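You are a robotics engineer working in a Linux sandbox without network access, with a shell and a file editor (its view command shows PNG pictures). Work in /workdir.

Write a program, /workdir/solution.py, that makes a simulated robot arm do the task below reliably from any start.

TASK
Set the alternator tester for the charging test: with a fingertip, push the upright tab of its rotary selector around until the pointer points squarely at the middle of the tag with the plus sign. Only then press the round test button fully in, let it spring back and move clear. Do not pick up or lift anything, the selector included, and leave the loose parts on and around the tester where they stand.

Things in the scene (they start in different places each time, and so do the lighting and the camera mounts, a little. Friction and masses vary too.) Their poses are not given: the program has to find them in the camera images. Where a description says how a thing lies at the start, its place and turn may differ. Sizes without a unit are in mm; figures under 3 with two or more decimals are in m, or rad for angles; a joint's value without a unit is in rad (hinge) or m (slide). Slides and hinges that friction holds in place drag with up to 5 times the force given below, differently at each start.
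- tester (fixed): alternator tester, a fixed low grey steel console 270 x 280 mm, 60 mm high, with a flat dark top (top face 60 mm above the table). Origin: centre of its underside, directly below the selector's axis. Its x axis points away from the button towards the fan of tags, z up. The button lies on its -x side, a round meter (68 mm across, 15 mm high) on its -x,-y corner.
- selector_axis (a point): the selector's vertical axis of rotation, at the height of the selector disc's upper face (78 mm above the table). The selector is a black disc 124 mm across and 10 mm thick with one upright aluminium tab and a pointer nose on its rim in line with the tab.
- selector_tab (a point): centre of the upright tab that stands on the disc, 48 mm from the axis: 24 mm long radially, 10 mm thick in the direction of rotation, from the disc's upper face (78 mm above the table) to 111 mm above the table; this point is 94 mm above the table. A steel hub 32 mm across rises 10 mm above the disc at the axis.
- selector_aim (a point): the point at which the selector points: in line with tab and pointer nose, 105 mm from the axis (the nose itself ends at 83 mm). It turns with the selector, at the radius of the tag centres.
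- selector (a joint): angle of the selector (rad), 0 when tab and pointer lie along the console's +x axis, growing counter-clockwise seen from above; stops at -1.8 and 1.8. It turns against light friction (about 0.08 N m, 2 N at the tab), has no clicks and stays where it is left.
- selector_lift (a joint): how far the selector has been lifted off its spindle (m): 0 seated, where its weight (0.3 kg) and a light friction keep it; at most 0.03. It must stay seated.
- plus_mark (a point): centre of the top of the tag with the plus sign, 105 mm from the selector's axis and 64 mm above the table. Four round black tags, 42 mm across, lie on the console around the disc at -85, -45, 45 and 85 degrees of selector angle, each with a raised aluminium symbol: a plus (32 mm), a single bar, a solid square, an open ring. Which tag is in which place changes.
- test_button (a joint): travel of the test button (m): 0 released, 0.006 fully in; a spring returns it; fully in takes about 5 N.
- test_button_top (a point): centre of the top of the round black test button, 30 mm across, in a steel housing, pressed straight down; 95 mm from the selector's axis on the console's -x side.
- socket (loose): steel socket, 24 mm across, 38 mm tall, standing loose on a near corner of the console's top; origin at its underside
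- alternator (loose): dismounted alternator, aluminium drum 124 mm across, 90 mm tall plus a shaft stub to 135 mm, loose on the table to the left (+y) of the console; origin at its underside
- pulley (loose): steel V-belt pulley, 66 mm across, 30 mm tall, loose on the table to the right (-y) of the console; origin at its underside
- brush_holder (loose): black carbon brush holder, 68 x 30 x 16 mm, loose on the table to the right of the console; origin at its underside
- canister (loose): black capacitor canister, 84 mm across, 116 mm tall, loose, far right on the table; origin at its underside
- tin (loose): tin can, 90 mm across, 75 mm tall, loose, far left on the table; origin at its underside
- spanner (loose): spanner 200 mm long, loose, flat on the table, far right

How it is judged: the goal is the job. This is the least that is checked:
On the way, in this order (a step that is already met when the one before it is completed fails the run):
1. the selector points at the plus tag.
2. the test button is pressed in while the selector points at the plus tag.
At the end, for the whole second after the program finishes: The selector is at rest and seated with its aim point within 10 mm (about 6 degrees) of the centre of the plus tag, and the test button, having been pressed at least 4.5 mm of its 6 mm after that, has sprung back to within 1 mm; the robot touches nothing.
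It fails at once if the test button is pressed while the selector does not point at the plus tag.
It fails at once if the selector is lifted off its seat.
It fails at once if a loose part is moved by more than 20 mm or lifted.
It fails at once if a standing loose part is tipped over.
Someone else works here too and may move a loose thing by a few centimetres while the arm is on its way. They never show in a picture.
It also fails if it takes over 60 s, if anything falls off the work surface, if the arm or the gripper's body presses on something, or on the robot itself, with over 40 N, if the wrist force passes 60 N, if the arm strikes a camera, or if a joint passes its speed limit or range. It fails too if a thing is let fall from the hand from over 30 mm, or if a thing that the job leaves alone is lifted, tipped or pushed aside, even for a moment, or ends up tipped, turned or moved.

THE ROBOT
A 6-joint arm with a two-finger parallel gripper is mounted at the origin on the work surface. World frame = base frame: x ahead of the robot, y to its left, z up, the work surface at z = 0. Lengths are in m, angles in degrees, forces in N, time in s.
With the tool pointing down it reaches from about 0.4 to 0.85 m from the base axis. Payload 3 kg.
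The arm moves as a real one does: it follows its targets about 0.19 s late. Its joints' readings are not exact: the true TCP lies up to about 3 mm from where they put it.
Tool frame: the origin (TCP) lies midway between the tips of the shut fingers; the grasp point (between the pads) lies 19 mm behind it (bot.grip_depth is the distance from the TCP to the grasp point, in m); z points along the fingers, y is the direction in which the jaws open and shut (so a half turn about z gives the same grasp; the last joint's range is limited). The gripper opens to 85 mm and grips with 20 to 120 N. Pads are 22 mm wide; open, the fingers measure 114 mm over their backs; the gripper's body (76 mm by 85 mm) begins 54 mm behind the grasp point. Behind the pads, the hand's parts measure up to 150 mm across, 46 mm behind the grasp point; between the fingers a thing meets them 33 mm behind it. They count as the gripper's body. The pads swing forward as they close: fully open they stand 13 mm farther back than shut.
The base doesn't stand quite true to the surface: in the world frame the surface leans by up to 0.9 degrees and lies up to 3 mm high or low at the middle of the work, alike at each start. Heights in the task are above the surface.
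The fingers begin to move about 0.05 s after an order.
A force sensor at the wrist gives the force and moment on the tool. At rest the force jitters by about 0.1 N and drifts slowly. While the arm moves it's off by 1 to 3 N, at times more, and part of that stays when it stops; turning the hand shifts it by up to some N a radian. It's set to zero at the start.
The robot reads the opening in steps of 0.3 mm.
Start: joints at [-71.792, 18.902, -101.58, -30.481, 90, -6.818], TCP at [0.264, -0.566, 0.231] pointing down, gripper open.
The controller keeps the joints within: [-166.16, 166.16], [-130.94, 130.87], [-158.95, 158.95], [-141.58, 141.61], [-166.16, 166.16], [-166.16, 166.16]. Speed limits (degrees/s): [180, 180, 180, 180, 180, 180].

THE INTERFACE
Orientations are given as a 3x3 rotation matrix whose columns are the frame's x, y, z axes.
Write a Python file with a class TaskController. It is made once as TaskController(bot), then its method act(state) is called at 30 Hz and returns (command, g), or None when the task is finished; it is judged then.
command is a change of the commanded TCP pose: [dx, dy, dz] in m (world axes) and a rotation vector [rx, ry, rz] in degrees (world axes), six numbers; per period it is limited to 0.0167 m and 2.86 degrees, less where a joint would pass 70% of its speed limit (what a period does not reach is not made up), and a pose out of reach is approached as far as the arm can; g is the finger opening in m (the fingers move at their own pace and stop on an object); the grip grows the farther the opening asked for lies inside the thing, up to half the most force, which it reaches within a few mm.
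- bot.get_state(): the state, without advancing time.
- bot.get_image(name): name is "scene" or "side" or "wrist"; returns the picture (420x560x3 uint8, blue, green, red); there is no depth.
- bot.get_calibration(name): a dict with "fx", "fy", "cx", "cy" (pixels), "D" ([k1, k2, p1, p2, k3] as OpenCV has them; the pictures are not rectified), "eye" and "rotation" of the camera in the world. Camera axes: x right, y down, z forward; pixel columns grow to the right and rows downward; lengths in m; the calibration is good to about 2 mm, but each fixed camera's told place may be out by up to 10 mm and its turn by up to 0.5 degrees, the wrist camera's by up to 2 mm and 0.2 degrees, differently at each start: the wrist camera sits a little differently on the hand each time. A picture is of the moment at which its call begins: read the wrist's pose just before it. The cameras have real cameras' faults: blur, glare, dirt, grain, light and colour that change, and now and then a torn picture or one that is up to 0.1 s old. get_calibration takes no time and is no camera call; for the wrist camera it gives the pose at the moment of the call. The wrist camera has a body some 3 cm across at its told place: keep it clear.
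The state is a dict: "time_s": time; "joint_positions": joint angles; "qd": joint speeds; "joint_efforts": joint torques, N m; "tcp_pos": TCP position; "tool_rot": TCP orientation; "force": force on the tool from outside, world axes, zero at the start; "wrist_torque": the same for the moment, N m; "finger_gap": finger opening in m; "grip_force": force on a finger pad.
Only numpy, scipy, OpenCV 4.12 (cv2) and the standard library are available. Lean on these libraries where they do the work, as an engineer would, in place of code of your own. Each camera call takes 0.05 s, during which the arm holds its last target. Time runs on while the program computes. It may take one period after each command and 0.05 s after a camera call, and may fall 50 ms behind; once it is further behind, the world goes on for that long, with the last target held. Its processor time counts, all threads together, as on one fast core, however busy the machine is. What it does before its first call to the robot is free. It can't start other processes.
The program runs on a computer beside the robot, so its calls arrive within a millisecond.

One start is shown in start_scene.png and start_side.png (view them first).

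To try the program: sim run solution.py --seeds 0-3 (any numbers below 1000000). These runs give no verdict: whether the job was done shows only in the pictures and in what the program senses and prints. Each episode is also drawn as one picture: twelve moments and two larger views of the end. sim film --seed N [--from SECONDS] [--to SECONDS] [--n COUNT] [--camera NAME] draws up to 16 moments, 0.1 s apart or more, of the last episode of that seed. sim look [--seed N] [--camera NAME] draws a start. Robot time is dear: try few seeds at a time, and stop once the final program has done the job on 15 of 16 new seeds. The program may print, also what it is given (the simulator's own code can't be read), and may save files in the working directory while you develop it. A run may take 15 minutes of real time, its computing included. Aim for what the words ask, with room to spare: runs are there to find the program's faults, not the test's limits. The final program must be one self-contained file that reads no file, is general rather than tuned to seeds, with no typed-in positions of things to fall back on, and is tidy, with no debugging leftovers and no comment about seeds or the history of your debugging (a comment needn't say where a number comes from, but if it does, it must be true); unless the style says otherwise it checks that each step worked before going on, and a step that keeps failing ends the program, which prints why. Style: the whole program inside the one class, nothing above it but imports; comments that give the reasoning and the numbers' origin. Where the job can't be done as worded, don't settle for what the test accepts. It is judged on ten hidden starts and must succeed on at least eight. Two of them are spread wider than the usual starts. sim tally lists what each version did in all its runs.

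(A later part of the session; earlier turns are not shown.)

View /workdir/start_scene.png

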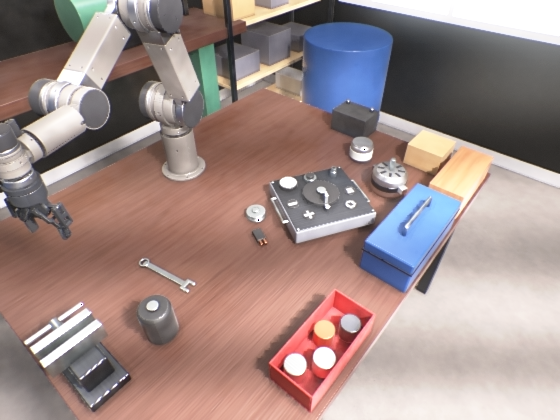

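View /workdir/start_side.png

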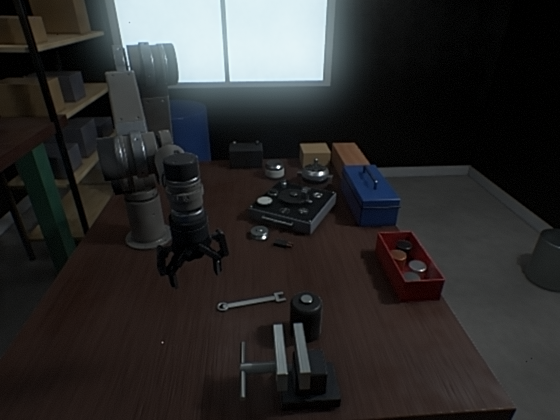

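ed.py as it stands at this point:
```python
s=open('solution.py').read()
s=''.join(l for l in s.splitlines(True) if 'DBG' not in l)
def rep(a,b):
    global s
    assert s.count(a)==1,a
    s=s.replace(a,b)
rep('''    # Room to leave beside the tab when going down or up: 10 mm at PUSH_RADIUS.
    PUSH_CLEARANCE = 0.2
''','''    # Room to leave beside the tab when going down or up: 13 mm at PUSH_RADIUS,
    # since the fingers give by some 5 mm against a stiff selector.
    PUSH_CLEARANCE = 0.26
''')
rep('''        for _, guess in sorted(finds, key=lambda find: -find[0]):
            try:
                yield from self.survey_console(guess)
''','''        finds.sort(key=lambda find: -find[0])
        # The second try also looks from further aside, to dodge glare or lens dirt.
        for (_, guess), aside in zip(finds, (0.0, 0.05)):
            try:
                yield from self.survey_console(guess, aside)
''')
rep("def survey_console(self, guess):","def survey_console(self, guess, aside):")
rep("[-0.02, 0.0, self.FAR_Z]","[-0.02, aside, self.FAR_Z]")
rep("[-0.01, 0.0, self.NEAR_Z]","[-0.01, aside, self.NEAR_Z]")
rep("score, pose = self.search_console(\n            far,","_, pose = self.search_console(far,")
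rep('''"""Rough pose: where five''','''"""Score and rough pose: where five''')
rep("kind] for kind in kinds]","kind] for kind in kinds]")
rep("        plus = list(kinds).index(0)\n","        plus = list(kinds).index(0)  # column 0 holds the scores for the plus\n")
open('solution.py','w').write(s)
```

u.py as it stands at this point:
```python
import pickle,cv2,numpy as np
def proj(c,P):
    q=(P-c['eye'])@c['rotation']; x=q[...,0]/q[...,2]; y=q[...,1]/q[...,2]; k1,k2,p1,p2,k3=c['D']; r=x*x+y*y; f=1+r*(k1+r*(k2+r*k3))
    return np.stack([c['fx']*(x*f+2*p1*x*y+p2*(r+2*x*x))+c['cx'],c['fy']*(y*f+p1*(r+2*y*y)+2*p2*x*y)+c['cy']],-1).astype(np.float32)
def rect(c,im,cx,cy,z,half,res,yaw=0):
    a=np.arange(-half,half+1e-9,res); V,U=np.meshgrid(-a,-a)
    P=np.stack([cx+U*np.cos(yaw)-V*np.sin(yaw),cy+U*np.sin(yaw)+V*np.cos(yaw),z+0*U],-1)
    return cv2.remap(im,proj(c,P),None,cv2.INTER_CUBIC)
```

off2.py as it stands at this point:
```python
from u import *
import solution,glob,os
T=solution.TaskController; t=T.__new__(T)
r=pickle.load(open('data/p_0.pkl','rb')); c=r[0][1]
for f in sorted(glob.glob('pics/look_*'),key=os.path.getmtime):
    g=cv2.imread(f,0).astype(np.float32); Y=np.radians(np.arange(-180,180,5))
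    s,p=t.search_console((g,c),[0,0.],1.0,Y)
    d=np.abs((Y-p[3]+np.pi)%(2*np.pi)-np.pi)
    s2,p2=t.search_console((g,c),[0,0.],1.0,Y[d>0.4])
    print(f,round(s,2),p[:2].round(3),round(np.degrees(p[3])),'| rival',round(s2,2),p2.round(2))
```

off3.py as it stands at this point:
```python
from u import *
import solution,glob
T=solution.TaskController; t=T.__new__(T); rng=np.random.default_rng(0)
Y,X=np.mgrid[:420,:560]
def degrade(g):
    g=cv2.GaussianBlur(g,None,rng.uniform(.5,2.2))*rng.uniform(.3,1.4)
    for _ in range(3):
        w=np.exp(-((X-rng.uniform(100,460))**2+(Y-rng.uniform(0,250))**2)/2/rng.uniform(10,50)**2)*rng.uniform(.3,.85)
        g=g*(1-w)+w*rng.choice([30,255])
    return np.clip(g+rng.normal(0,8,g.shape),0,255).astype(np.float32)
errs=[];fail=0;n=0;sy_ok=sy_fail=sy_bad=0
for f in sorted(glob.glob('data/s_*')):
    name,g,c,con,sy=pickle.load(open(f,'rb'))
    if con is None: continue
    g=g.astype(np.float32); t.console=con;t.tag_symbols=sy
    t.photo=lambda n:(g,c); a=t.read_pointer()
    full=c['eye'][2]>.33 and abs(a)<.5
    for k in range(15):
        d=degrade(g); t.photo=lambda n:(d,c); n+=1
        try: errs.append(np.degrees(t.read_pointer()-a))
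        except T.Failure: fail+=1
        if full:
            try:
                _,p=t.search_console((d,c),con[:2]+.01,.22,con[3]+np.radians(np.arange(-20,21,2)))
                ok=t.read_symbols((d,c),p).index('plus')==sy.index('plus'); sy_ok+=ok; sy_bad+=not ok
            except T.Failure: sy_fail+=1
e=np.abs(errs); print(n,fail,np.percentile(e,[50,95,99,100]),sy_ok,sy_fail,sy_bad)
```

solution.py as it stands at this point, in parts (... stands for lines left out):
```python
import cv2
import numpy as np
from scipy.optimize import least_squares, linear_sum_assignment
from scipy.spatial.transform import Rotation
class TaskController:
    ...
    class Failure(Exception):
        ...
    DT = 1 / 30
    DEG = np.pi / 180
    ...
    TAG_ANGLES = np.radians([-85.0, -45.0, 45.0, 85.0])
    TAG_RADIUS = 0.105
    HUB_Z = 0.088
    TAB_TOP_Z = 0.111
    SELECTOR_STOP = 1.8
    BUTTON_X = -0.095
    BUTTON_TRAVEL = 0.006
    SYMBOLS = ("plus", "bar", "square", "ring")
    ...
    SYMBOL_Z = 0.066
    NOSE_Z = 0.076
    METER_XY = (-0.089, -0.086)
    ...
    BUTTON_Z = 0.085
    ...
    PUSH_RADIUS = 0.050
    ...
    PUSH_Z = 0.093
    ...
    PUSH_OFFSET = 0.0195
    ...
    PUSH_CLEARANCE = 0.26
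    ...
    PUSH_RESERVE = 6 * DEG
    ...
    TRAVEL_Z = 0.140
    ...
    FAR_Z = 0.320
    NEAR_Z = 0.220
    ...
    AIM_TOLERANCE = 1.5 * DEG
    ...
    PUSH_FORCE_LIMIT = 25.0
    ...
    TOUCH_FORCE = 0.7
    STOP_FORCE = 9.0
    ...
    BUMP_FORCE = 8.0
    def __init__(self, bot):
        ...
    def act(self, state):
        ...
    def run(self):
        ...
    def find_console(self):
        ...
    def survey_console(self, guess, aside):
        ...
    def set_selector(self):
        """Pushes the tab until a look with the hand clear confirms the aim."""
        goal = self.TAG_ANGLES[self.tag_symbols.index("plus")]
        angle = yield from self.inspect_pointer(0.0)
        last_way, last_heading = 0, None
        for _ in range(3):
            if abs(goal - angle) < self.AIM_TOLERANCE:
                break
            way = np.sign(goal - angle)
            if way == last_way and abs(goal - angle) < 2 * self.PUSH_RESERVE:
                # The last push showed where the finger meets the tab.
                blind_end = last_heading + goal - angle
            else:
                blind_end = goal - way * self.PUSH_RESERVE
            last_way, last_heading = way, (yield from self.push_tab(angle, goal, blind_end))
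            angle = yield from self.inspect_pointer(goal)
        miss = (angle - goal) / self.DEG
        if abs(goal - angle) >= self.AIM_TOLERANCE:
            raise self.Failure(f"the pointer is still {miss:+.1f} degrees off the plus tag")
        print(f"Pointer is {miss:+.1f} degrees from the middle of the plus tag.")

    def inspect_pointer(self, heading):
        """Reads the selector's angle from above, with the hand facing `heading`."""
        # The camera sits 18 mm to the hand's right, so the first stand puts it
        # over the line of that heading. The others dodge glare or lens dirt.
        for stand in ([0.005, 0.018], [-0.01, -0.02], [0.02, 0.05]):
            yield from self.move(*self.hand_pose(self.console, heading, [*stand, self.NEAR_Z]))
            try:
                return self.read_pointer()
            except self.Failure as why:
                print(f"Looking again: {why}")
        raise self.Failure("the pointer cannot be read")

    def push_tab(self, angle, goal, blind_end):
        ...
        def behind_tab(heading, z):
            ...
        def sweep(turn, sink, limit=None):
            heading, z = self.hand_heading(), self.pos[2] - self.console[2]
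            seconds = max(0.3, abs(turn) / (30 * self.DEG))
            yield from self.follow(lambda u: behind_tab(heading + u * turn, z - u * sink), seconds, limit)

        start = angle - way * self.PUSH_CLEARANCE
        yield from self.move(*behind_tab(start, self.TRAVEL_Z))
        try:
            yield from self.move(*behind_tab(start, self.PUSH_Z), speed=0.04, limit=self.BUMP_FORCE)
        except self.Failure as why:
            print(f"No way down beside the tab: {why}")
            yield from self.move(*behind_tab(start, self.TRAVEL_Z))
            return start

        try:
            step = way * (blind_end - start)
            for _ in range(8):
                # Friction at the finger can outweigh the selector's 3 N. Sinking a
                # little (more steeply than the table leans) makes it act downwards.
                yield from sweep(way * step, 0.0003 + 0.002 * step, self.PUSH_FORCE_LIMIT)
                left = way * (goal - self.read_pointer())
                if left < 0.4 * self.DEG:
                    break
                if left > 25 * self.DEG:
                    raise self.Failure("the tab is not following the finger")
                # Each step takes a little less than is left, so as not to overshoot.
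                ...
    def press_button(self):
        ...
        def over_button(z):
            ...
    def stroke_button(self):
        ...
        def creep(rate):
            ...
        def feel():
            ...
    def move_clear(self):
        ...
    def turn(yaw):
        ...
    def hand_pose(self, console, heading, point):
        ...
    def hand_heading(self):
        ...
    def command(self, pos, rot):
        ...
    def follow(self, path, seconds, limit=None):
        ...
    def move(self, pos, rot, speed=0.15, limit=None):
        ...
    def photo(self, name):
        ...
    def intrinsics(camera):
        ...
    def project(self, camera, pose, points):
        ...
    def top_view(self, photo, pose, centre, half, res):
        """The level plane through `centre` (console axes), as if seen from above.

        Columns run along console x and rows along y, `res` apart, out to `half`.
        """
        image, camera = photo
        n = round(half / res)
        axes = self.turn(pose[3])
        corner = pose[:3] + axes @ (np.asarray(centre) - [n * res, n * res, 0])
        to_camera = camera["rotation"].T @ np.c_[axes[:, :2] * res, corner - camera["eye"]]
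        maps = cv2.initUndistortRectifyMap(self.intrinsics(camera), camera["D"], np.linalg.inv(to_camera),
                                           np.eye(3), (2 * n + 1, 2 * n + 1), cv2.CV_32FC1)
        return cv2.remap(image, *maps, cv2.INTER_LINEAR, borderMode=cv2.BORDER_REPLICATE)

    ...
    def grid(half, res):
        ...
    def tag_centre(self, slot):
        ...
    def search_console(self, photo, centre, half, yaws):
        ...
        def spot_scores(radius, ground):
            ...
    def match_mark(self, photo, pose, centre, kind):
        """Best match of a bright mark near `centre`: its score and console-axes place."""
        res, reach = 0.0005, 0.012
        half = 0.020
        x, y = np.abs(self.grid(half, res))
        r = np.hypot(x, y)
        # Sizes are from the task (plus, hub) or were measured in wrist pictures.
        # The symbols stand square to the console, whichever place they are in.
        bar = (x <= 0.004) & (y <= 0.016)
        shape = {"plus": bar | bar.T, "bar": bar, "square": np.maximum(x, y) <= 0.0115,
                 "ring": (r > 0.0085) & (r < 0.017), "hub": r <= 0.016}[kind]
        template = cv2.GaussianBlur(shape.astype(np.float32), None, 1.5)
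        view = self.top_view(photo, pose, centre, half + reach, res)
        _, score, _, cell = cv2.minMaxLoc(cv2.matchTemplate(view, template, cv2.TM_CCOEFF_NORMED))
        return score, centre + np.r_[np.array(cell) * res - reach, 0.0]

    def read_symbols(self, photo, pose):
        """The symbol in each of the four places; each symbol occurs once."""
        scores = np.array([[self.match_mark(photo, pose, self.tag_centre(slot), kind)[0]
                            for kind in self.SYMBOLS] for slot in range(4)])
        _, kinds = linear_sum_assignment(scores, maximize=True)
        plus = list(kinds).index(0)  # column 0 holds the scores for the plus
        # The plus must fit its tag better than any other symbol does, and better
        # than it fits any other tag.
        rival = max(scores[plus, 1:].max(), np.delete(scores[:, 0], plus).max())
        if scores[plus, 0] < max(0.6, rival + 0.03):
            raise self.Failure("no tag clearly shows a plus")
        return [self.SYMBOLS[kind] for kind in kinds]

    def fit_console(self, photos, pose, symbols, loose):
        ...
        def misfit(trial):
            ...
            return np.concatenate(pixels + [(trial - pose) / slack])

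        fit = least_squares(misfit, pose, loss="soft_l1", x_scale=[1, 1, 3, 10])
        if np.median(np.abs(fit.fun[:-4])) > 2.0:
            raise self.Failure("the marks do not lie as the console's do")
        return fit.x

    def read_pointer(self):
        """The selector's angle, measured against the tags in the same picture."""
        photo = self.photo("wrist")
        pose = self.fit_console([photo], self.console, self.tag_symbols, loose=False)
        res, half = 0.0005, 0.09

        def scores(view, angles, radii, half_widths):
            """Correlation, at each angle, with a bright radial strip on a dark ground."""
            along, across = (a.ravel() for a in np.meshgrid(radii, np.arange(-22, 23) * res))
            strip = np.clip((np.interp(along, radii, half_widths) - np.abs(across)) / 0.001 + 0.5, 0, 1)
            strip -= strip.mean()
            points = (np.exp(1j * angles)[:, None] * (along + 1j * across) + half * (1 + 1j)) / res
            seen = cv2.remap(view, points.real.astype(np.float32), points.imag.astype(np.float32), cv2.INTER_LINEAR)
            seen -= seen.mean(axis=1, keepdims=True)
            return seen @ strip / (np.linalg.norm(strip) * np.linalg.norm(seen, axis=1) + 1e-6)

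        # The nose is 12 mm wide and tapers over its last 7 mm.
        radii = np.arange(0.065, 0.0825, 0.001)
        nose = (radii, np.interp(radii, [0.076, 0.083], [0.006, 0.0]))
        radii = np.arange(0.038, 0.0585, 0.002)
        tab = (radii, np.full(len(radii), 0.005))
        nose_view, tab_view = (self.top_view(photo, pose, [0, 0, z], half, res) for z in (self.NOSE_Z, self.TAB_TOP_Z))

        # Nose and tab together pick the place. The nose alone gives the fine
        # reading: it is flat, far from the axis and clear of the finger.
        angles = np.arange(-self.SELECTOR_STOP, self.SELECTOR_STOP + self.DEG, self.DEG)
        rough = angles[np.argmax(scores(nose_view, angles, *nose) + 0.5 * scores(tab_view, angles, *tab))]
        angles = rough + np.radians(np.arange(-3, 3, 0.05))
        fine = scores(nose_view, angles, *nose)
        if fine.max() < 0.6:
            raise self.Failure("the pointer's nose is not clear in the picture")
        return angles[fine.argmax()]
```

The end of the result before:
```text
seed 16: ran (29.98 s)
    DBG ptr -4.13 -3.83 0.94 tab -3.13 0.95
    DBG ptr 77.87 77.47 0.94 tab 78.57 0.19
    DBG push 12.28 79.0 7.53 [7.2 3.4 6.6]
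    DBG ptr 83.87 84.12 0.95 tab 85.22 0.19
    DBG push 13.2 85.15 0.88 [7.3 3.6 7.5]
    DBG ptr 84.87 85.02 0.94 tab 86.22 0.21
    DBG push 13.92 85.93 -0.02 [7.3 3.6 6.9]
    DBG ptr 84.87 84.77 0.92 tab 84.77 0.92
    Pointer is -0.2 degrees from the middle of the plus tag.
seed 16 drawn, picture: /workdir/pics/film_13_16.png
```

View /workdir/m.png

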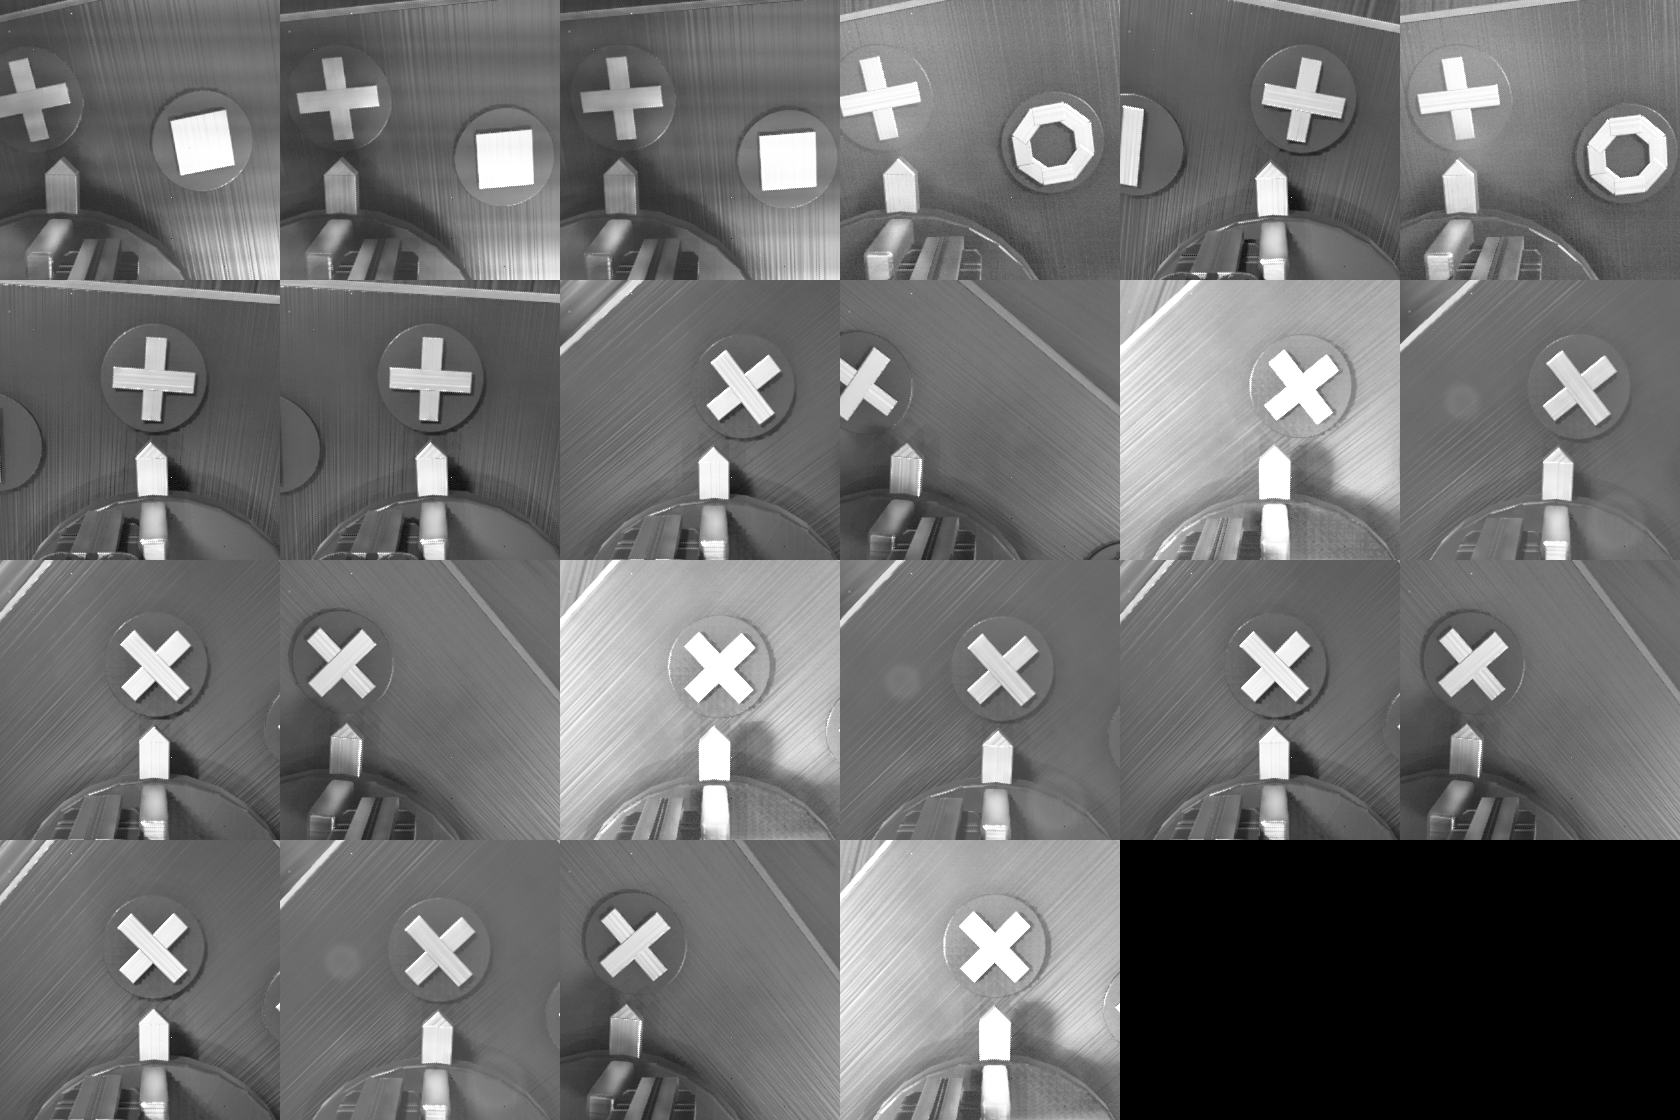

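```bash
cd /workdir; cat > ed.py <<'E'
s=open('solution.py').read()
def rep(a,b):
    global s
    assert s.count(a)==1,a
    s=s.replace(a,b)
rep('''                # The last push showed where the finger meets the tab.
                blind_end = last_heading + goal - angle
''','''                # The last push showed where the finger meets the tab, but the
                # fingers' give varies, so only part of the rest is taken blind.
                blind_end = last_heading + 0.6 * (goal - angle)
''')
rep('''        for _ in range(3):
            if abs(goal''','''        for _ in range(4):
            if abs(goal''')
rep('''        res, reach = 0.0005, 0.012
        half = 0.020
''','''        # The template fits inside a 42 mm tag; the search reaches 12 mm around.
        res, half, reach = 0.0005, 0.020, 0.012
''')
rep('''        # The plus must fit its tag better than any other symbol does, and better
        # than it fits any other tag.
''','''        # The plus must fit its tag better than any other symbol does, and better
        # than it fits any other tag. Right matches score above 0.9 in clear
        # pictures, wrong ones up to about 0.7.
''')
open('solution.py','w').write(s)
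E
python3 ed.py; (cat solution.py; sed -n '/^Base=/,$p' f2.py) > f3.py; sim run f3.py --seeds 16; sim run solution.py --seeds 100-107
```

```text
seed 16: ran (37.3 s)
  peaks (forces smoothed over 0.04 s; joint_speed as a share of its limit): {'wrist_N': 14.24, 'joint_speed': 0.39}
  printed:
    No console confirmed at [0.6  0.05]: injected
    push [-3.8 85.  79. ] 7.35
    Push broken off: injected
    push [76.9 85.  83.8] 16.9667
    Push broken off: injected
    Pointer is +0.3 degrees from the middle of the plus tag.
    Button went in 6.3 mm and came out 6.1 mm.
    Done: the selector points at the plus tag and the button was pressed.
seed 16 drawn, picture: /workdir/pics/film_14_16.png
1 run
seed 100: ran (30.75 s)
  peaks (forces smoothed over 0.04 s; joint_speed as a share of its limit): {'wrist_N': 14.51, 'joint_speed': 0.38}
  printed:
    Pointer is +0.5 degrees from the middle of the plus tag.
    Button went in 6.3 mm and came out 6.1 mm.
    Done: the selector points at the plus tag and the button was pressed.
seed 101: ran (29.65 s)
  peaks (forces smoothed over 0.04 s; joint_speed as a share of its limit): {'wrist_N': 14.18, 'joint_speed': 0.45}
  printed:
    Pointer is -0.1 degrees from the middle of the plus tag.
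    Button went in 6.3 mm and came out 6.0 mm.
    Done: the selector points at the plus tag and the button was pressed.
seed 102: ran (27.82 s)
  peaks (forces smoothed over 0.04 s; joint_speed as a share of its limit): {'wrist_N': 13.89, 'joint_speed': 0.38}
  printed:
    Pointer is -0.1 degrees from the middle of the plus tag.
    Button went in 6.3 mm and came out 6.0 mm.
    Done: the selector points at the plus tag and the button was pressed.
seed 103: ran (26.88 s)
  peaks (forces smoothed over 0.04 s; joint_speed as a share of its limit): {'wrist_N': 15.21, 'joint_speed': 0.31}
  printed:
    Pointer is -0.0 degrees from the middle of the plus tag.
    Button went in 6.4 mm and came out 6.2 mm.
    Done: the selector points at the plus tag and the button was pressed.
seed 104: ran (28.68 s)
  peaks (forces smoothed over 0.04 s; joint_speed as a share of its limit): {'wrist_N': 14.27, 'joint_speed': 0.39}
  printed:
    Pointer is -0.4 degrees from the middle of the plus tag.
    Button went in 6.2 mm and came out 6.1 mm.
    Done: the selector points at the plus tag and the button was pressed.
seed 105: ran (30.82 s)
  peaks (forces smoothed over 0.04 s; joint_speed as a share of its limit): {'wrist_N': 15.2, 'joint_speed': 0.37}
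  printed:
    Pointer is +0.1 degrees from the middle of the plus tag.
    Button went in 6.3 mm and came out 6.1 mm.
    Done: the selector points at the plus tag and the button was pressed.
seed 106: ran (27.27 s)
  peaks (forces smoothed over 0.04 s; joint_speed as a share of its limit): {'wrist_N': 14.6, 'joint_speed': 0.41}
  printed:
    Pointer is +0.2 degrees from the middle of the plus tag.
    Button went in 6.3 mm and came out 6.2 mm.
    Done: the selector points at the plus tag and the button was pressed.
seed 107: ran (43.38 s)
  peaks (forces smoothed over 0.04 s; joint_speed as a share of its limit): {'wrist_N': 15.17, 'joint_speed': 0.41}
  printed:
    Push broken off: the tab is not following the finger
    Push broken off: the tab is not following the finger
    Pointer is -0.1 degrees from the middle of the plus tag.
    Button went in 6.2 mm and came out 6.3 mm.
    Done: the selector points at the plus tag and the button was pressed.
seed 100 drawn, picture: /workdir/pics/film_22_100.png
seed 101 drawn, picture: /workdir/pics/film_22_101.png
seed 102 drawn, picture: /workdir/pics/film_22_102.png
seed 103 drawn, picture: /workdir/pics/film_22_103.png
seed 104 drawn, picture: /workdir/pics/film_22_104.png
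seed 105 drawn, picture: /workdir/pics/film_22_105.png
seed 106 drawn, picture: /workdir/pics/film_22_106.png
seed 107 drawn, picture: /workdir/pics/film_22_107.png
8 run
```

```bash
cd /workdir; sim film --seed 107 --from 6 --to 31 --n 16 --camera wrist; cp $(ls -t pics/*|head -1) m2.png; mv data/s_* old2 2>/dev/null || (mkdir -p old2; mv data/s_* old2/); sim run dbg_version.py --seeds 107 | grep "ptr\|push\|Pointer\|seed\|Push\|fit"; python3 -c "
from u import *
import glob
R=[pickle.load(open(f,'rb')) for f in sorted(glob.glob('data/s_*'))]
im=[r[1] for r in R if r[0]=='wrist'][2:8]
im+=[im[0]*0]*(6-len(im))
cv2.imwrite('m.png',np.vstack([np.hstack(im[i:i+3]) for i in (0,3)]))"
```

View /workdir/m2.png

View /workdir/m.png

```text
picture: /workdir/pics/part_2_107.png
seed 107: ran (34.52 s)
    DBG fit 5 0.49 [ 2.78  4.44 -1.63  0.96]
    DBG fit 10 0.79 [-0.06 -0.06  0.02  0.01]
    DBG fit 5 1.02 [-0.07 -0.22  0.22 -0.  ]
    DBG ptr -16.13 -15.78 0.95 tab -14.98 0.94
    DBG fit 2 0.44 [-0.32  1.13  0.55  0.05]
    DBG ptr 96.87 96.97 0.75 tab 95.62 0.89
    DBG push 11.38 -79.0 181.97 [ 3.6  3.1 -2.4]
    Push broken off: the tab is not following the finger
    DBG fit 3 1.13 [ 0.21  1.02  0.55 -0.01]
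    DBG ptr -78.13 -77.83 0.95 tab -77.68 0.95
    DBG fit 2 0.43 [-0.36  1.13  0.53  0.05]
    DBG ptr -85.13 -85.48 0.91 tab -85.63 0.52
    DBG push 18.58 -86.17 -0.48 [ 1.5  0.1 -1.3]
    DBG fit 3 1.13 [ 0.21  1.02  0.55 -0.01]
    DBG ptr -85.13 -85.53 0.96 tab -85.63 0.94
    Pointer is -0.5 degrees from the middle of the plus tag.
seed 107 drawn, picture: /workdir/pics/film_23_107.png
```

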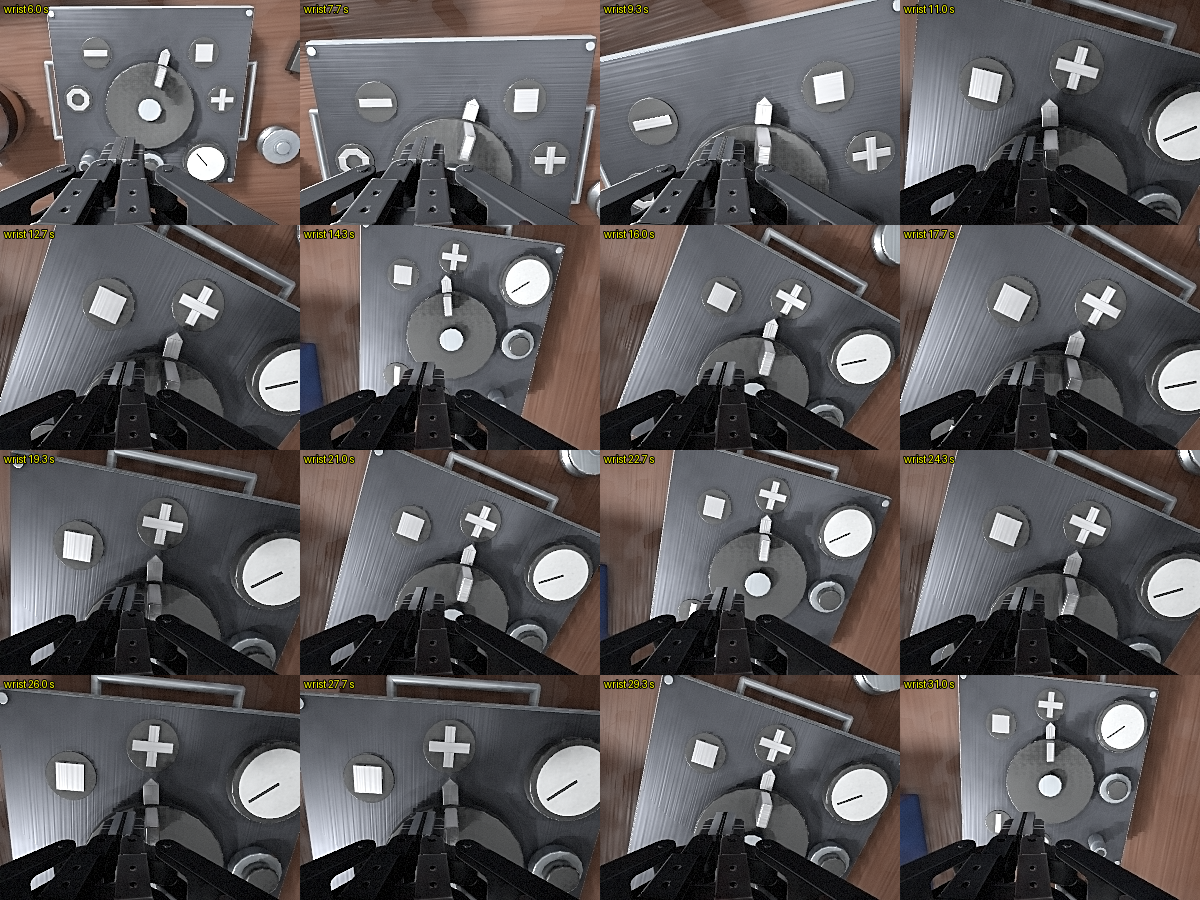

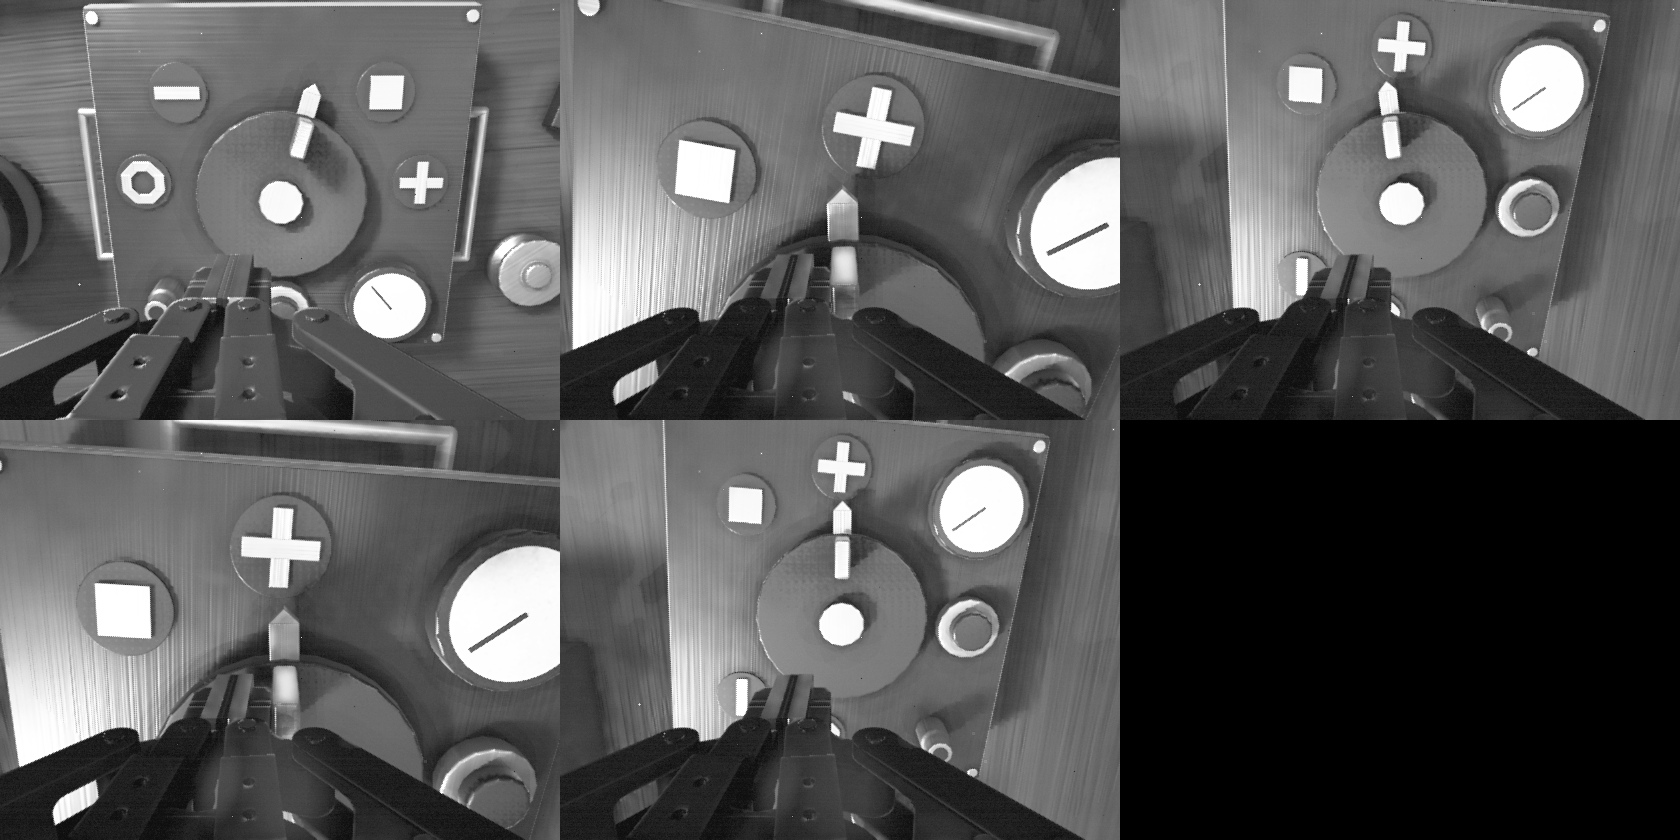

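```bash
cd /workdir; cat > ed.py <<'E'
s=open('solution.py').read()
def rep(a,b):
    global s
    assert s.count(a)==1,a
    s=s.replace(a,b)
rep('''        return cv2.remap(image, *maps, cv2.INTER_LINEAR, borderMode=cv2.BORDER_REPLICATE)''',
'''        # What lies outside the picture is left an even grey, which matches nothing.
        return cv2.remap(image, *maps, cv2.INTER_LINEAR, borderValue=float(image.mean()))''')
rep('''    def read_pointer(self):
        """The selector's angle, measured against the tags in the same picture."""
''','''    def read_pointer(self, around, within):
        """The selector's angle, sought `within` of `around` and measured against
        the tags in the same picture."""
''')
rep("return self.read_pointer()","return self.read_pointer(0.0, self.SELECTOR_STOP)")
rep('''                left = way * (goal - self.read_pointer())
''','''                # A tab that has followed the finger is within a few degrees of it.
                left = way * (goal - self.read_pointer(self.hand_heading(), 15 * self.DEG))
''')
rep('''                if left > 25 * self.DEG:
                    raise self.Failure("the tab is not following the finger")
''','')
rep("np.arange(-self.SELECTOR_STOP, self.SELECTOR_STOP + self.DEG, self.DEG)","around + np.arange(-within, within + self.DEG, self.DEG)")
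rep('''            seen -= seen.mean(axis=1, keepdims=True)
''','''            # Glare adds a level and a slope across the strip; neither is shape.
            seen = seen - seen.mean(axis=1, keepdims=True) - np.outer(seen @ across, across) / (across @ across)
''')
rep("(np.linalg.norm(strip) * np.linalg.norm(seen, axis=1) + 1e-6)","(np.linalg.norm(strip) * (np.linalg.norm(seen, axis=1) + 1.0))")
open('solution.py','w').write(s)
E
python3 ed.py; ls -d old*; sed -i "s#glob.glob('data/s_\*')#glob.glob('*/s_*')#; s#t.photo=lambda n:(g,c); a=t.read_pointer()#t.photo=lambda n:(g,c); hx=t.turn(-con[3])@(-c['rotation'][:,1]); A=(np.arctan2(hx[1],hx[0]),.26) if c['eye'][2]<.27 else (0,1.8); a=t.read_pointer(*A); print(round(np.degrees(a),1),end=' ')#; s#t.read_pointer()-a#t.read_pointer(*A)-a#" off3.py; python3 off3.py; python3 off2.py | awk '{print $2}' | sort | head -4;  sim run solution.py --seeds 107
```

```text
old
old2
-15.8 -77.8 -77.9 -85.5 -85.6 14.3 7.4 80.8 -77.6 85.3 -84.3 -85.0 85.2 -84.7 -11.5 8.3 -8.0 -3.9 -38.1 33.2 -39.3 -40.7 -44.5 42.2 -44.1 -44.4 -44.6 44.7 -44.9 -45.0 45.2 -45.3 -45.5 -45.8 45.2 -45.6 -3.8 77.5 84.1 85.1 84.8 615 12 [ 0.1    0.4    1.099 14.1  ] 111 9 0
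0.44
0.7
0.7
0.74
seed 107: ran (29.15 s)
  peaks (forces smoothed over 0.04 s; joint_speed as a share of its limit): {'wrist_N': 15.37, 'joint_speed': 0.41}
  printed:
    Pointer is +0.1 degrees from the middle of the plus tag.
    Button went in 6.2 mm and came out 6.3 mm.
    Done: the selector points at the plus tag and the button was pressed.
seed 107 drawn, picture: /workdir/pics/film_24_107.png
1 run
```

```bash
cd /workdir; sim run solution.py --seeds 200-207 | grep -v "printed"
```

```text
seed 200: ran (27.88 s)
  peaks (forces smoothed over 0.04 s; joint_speed as a share of its limit): {'wrist_N': 15.69, 'joint_speed': 0.42}
    Pointer is -0.3 degrees from the middle of the plus tag.
    Button went in 6.2 mm and came out 6.1 mm.
    Done: the selector points at the plus tag and the button was pressed.
seed 201: ran (27.5 s)
  peaks (forces smoothed over 0.04 s; joint_speed as a share of its limit): {'wrist_N': 14.05, 'joint_speed': 0.36}
    Pointer is -0.1 degrees from the middle of the plus tag.
    Button went in 6.2 mm and came out 6.2 mm.
    Done: the selector points at the plus tag and the button was pressed.
seed 202: ran (27.28 s)
  peaks (forces smoothed over 0.04 s; joint_speed as a share of its limit): {'wrist_N': 15.33, 'joint_speed': 0.37}
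    Pointer is -0.2 degrees from the middle of the plus tag.
    Button went in 6.2 mm and came out 6.1 mm.
    Done: the selector points at the plus tag and the button was pressed.
seed 203: ran (29.58 s)
  peaks (forces smoothed over 0.04 s; joint_speed as a share of its limit): {'wrist_N': 14.56, 'joint_speed': 0.41}
    Pointer is +0.2 degrees from the middle of the plus tag.
    Button went in 6.3 mm and came out 6.1 mm.
    Done: the selector points at the plus tag and the button was pressed.
seed 204: ran (28.22 s)
  peaks (forces smoothed over 0.04 s; joint_speed as a share of its limit): {'wrist_N': 17.86, 'joint_speed': 0.39}
    Pointer is -0.6 degrees from the middle of the plus tag.
    Button went in 6.3 mm and came out 6.0 mm.
    Done: the selector points at the plus tag and the button was pressed.
seed 205: ran (29.75 s)
  peaks (forces smoothed over 0.04 s; joint_speed as a share of its limit): {'wrist_N': 15.95, 'joint_speed': 0.39}
    Pointer is +0.0 degrees from the middle of the plus tag.
    Button went in 6.3 mm and came out 6.2 mm.
    Done: the selector points at the plus tag and the button was pressed.
seed 206: ran (27.98 s)
  peaks (forces smoothed over 0.04 s; joint_speed as a share of its limit): {'wrist_N': 14.76, 'joint_speed': 0.35}
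    Pointer is -0.0 degrees from the middle of the plus tag.
    Button went in 6.3 mm and came out 6.2 mm.
    Done: the selector points at the plus tag and the button was pressed.
seed 207: ran (28.42 s)
  peaks (forces smoothed over 0.04 s; joint_speed as a share of its limit): {'wrist_N': 14.62, 'joint_speed': 0.36}
    Pointer is -0.2 degrees from the middle of the plus tag.
    Button went in 6.3 mm and came out 6.2 mm.
    Done: the selector points at the plus tag and the button was pressed.
seed 200 drawn, picture: /workdir/pics/film_32_200.png
seed 201 drawn, picture: /workdir/pics/film_32_201.png
seed 202 drawn, picture: /workdir/pics/film_32_202.png
seed 203 drawn, picture: /workdir/pics/film_32_203.png
seed 204 drawn, picture: /workdir/pics/film_32_204.png
seed 205 drawn, picture: /workdir/pics/film_32_205.png
seed 206 drawn, picture: /workdir/pics/film_32_206.png
seed 207 drawn, picture: /workdir/pics/film_32_207.png
8 run
```

```bash
cd /workdir; sim run solution.py --seeds 208-215 | grep -v "printed\|drawn"; python3 -c "
import cv2,numpy as np,glob
F=[cv2.imread(glob.glob(f'pics/film_*_{s}.png')[0]) for s in range(200,216)]
im=[cv2.resize(f[675:,:600],(440,330),interpolation=3) for f in F]
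cv2.imwrite('m.png',np.vstack([np.hstack(im[i:i+4]) for i in (0,4,8,12)]))
im=[cv2.resize(np.hstack([f[60:170,110:230],f[510:620,1010:1130]]),None,fx=2,fy=2,interpolation=2) for f in F]
cv2.imwrite('m2.png',np.vstack([np.hstack(im[i:i+4]) for i in (0,4,8,12)]))"; sim tally
```

View /workdir/m.png

View /workdir/m2.png

```text
seed 208: ran (31.52 s)
  peaks (forces smoothed over 0.04 s; joint_speed as a share of its limit): {'wrist_N': 17.36, 'joint_speed': 0.41}
    Pointer is -0.1 degrees from the middle of the plus tag.
    Button went in 6.2 mm and came out 6.0 mm.
    Done: the selector points at the plus tag and the button was pressed.
seed 209: ran (29.38 s)
  peaks (forces smoothed over 0.04 s; joint_speed as a share of its limit): {'wrist_N': 14.56, 'joint_speed': 0.38}
    Pointer is +0.5 degrees from the middle of the plus tag.
    Button went in 6.2 mm and came out 6.1 mm.
    Done: the selector points at the plus tag and the button was pressed.
seed 210: ran (28.93 s)
  peaks (forces smoothed over 0.04 s; joint_speed as a share of its limit): {'wrist_N': 14.64, 'joint_speed': 0.38}
    Pointer is -0.2 degrees from the middle of the plus tag.
    Button went in 6.3 mm and came out 6.1 mm.
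    Done: the selector points at the plus tag and the button was pressed.
seed 211: ran (28.17 s)
  peaks (forces smoothed over 0.04 s; joint_speed as a share of its limit): {'wrist_N': 15.81, 'joint_speed': 0.37}
    Pointer is -0.4 degrees from the middle of the plus tag.
    Button went in 6.2 mm and came out 6.2 mm.
    Done: the selector points at the plus tag and the button was pressed.
seed 212: ran (29.62 s)
  peaks (forces smoothed over 0.04 s; joint_speed as a share of its limit): {'wrist_N': 14.88, 'joint_speed': 0.43}
    Pointer is -0.3 degrees from the middle of the plus tag.
    Button went in 6.3 mm and came out 6.2 mm.
    Done: the selector points at the plus tag and the button was pressed.
seed 213: ran (27.88 s)
  peaks (forces smoothed over 0.04 s; joint_speed as a share of its limit): {'wrist_N': 14.61, 'joint_speed': 0.37}
    Pointer is +0.4 degrees from the middle of the plus tag.
    Button went in 6.3 mm and came out 6.1 mm.
    Done: the selector points at the plus tag and the button was pressed.
seed 214: ran (29.58 s)
  peaks (forces smoothed over 0.04 s; joint_speed as a share of its limit): {'wrist_N': 14.61, 'joint_speed': 0.39}
    Pointer is -0.2 degrees from the middle of the plus tag.
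    Button went in 6.3 mm and came out 6.0 mm.
    Done: the selector points at the plus tag and the button was pressed.
seed 215: ran (30.02 s)
  peaks (forces smoothed over 0.04 s; joint_speed as a share of its limit): {'wrist_N': 13.87, 'joint_speed': 0.43}
    Pointer is +0.2 degrees from the middle of the plus tag.
    Button went in 6.3 mm and came out 6.2 mm.
    Done: the selector points at the plus tag and the button was pressed.
8 run
version 1, probe.py: 1 runs, on seeds 1; peak wrist force 0 N, highest fall 0 mm, largest shift of a thing to be left alone 0 mm
version 2, probe.py: 3 runs, on seeds 1,5-6; peak wrist force 1 N, highest fall 0 mm, largest shift of a thing to be left alone 0 mm
version 3, solution.py: 2 runs, on seeds 5-6; peak wrist force 36 N, highest fall 0 mm, largest shift of a thing to be left alone 0 mm
version 4, dbg_version.py: 6 runs, on seeds 0-3,16,107; peak wrist force 16 N, highest fall 0 mm, largest shift of a thing to be left alone 0 mm
version 5, f1.py: 1 runs, on seeds 18; peak wrist force 15 N, highest fall 0 mm, largest shift of a thing to be left alone 0 mm
version 6, f2.py: 1 runs, on seeds 16; peak wrist force 10 N, highest fall 0 mm, largest shift of a thing to be left alone 0 mm
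version 7, f3.py: 1 runs, on seeds 16; peak wrist force 14 N, highest fall 0 mm, largest shift of a thing to be left alone 0 mm
version 8, solution.py: 8 runs, on seeds 100-107; peak wrist force 15 N, highest fall 0 mm, largest shift of a thing to be left alone 0 mm
version 9, solution.py as it stands: 17 runs, on seeds 107,200-215; peak wrist force 18 N, highest fall 0 mm, largest shift of a thing to be left alone 0 mm
```

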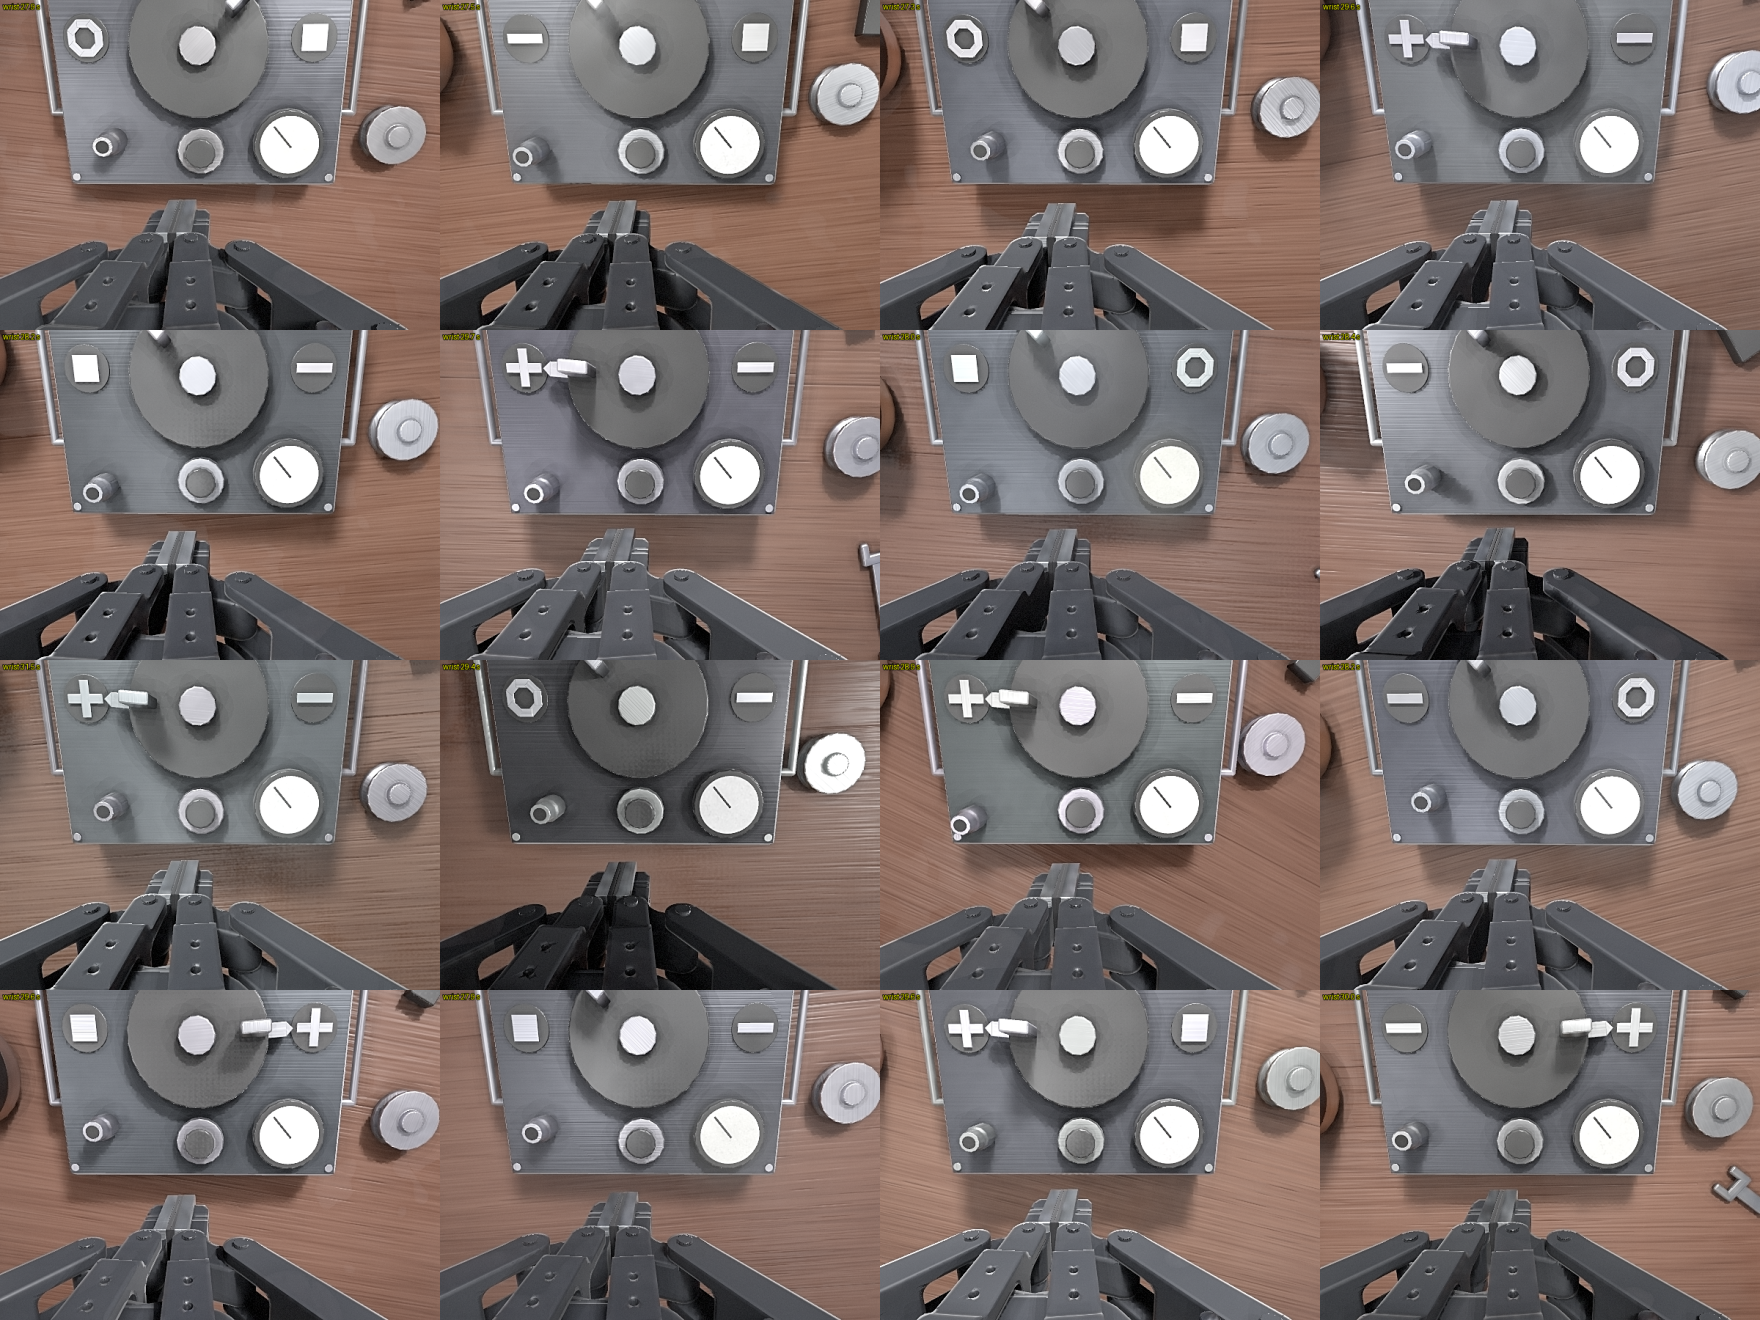

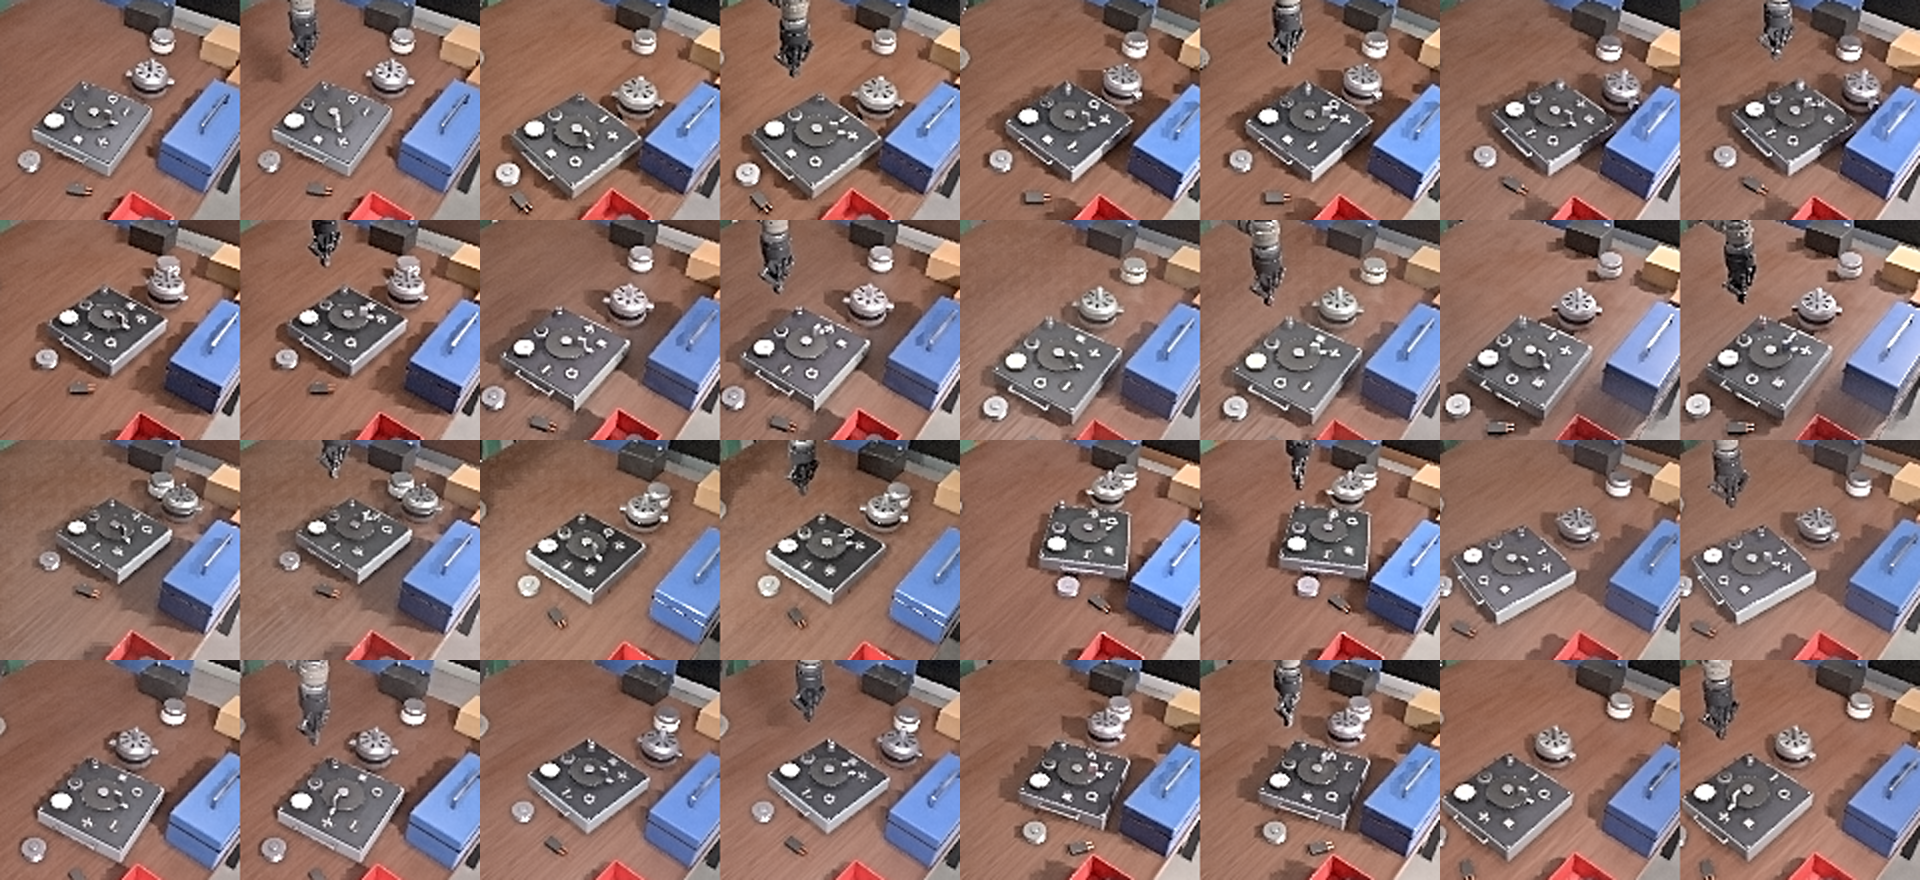

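```bash
cd /workdir; grep -n "DBG\|pickle\|open(\|seed" solution.py; rm -rf f1.py f2.py f3.py ed.py g.py off*.py u.py probe.py dbg_version.py data old old2 m.png m2.png __pycache__; ls; sim tally | tail -1
```

```text
pics
solution.py
start_scene.png
start_side.png
version 9, solution.py as it stands: 17 runs, on seeds 107,200-215; peak wrist force 18 N, highest fall 0 mm, largest shift of a thing to be left alone 0 mm
```

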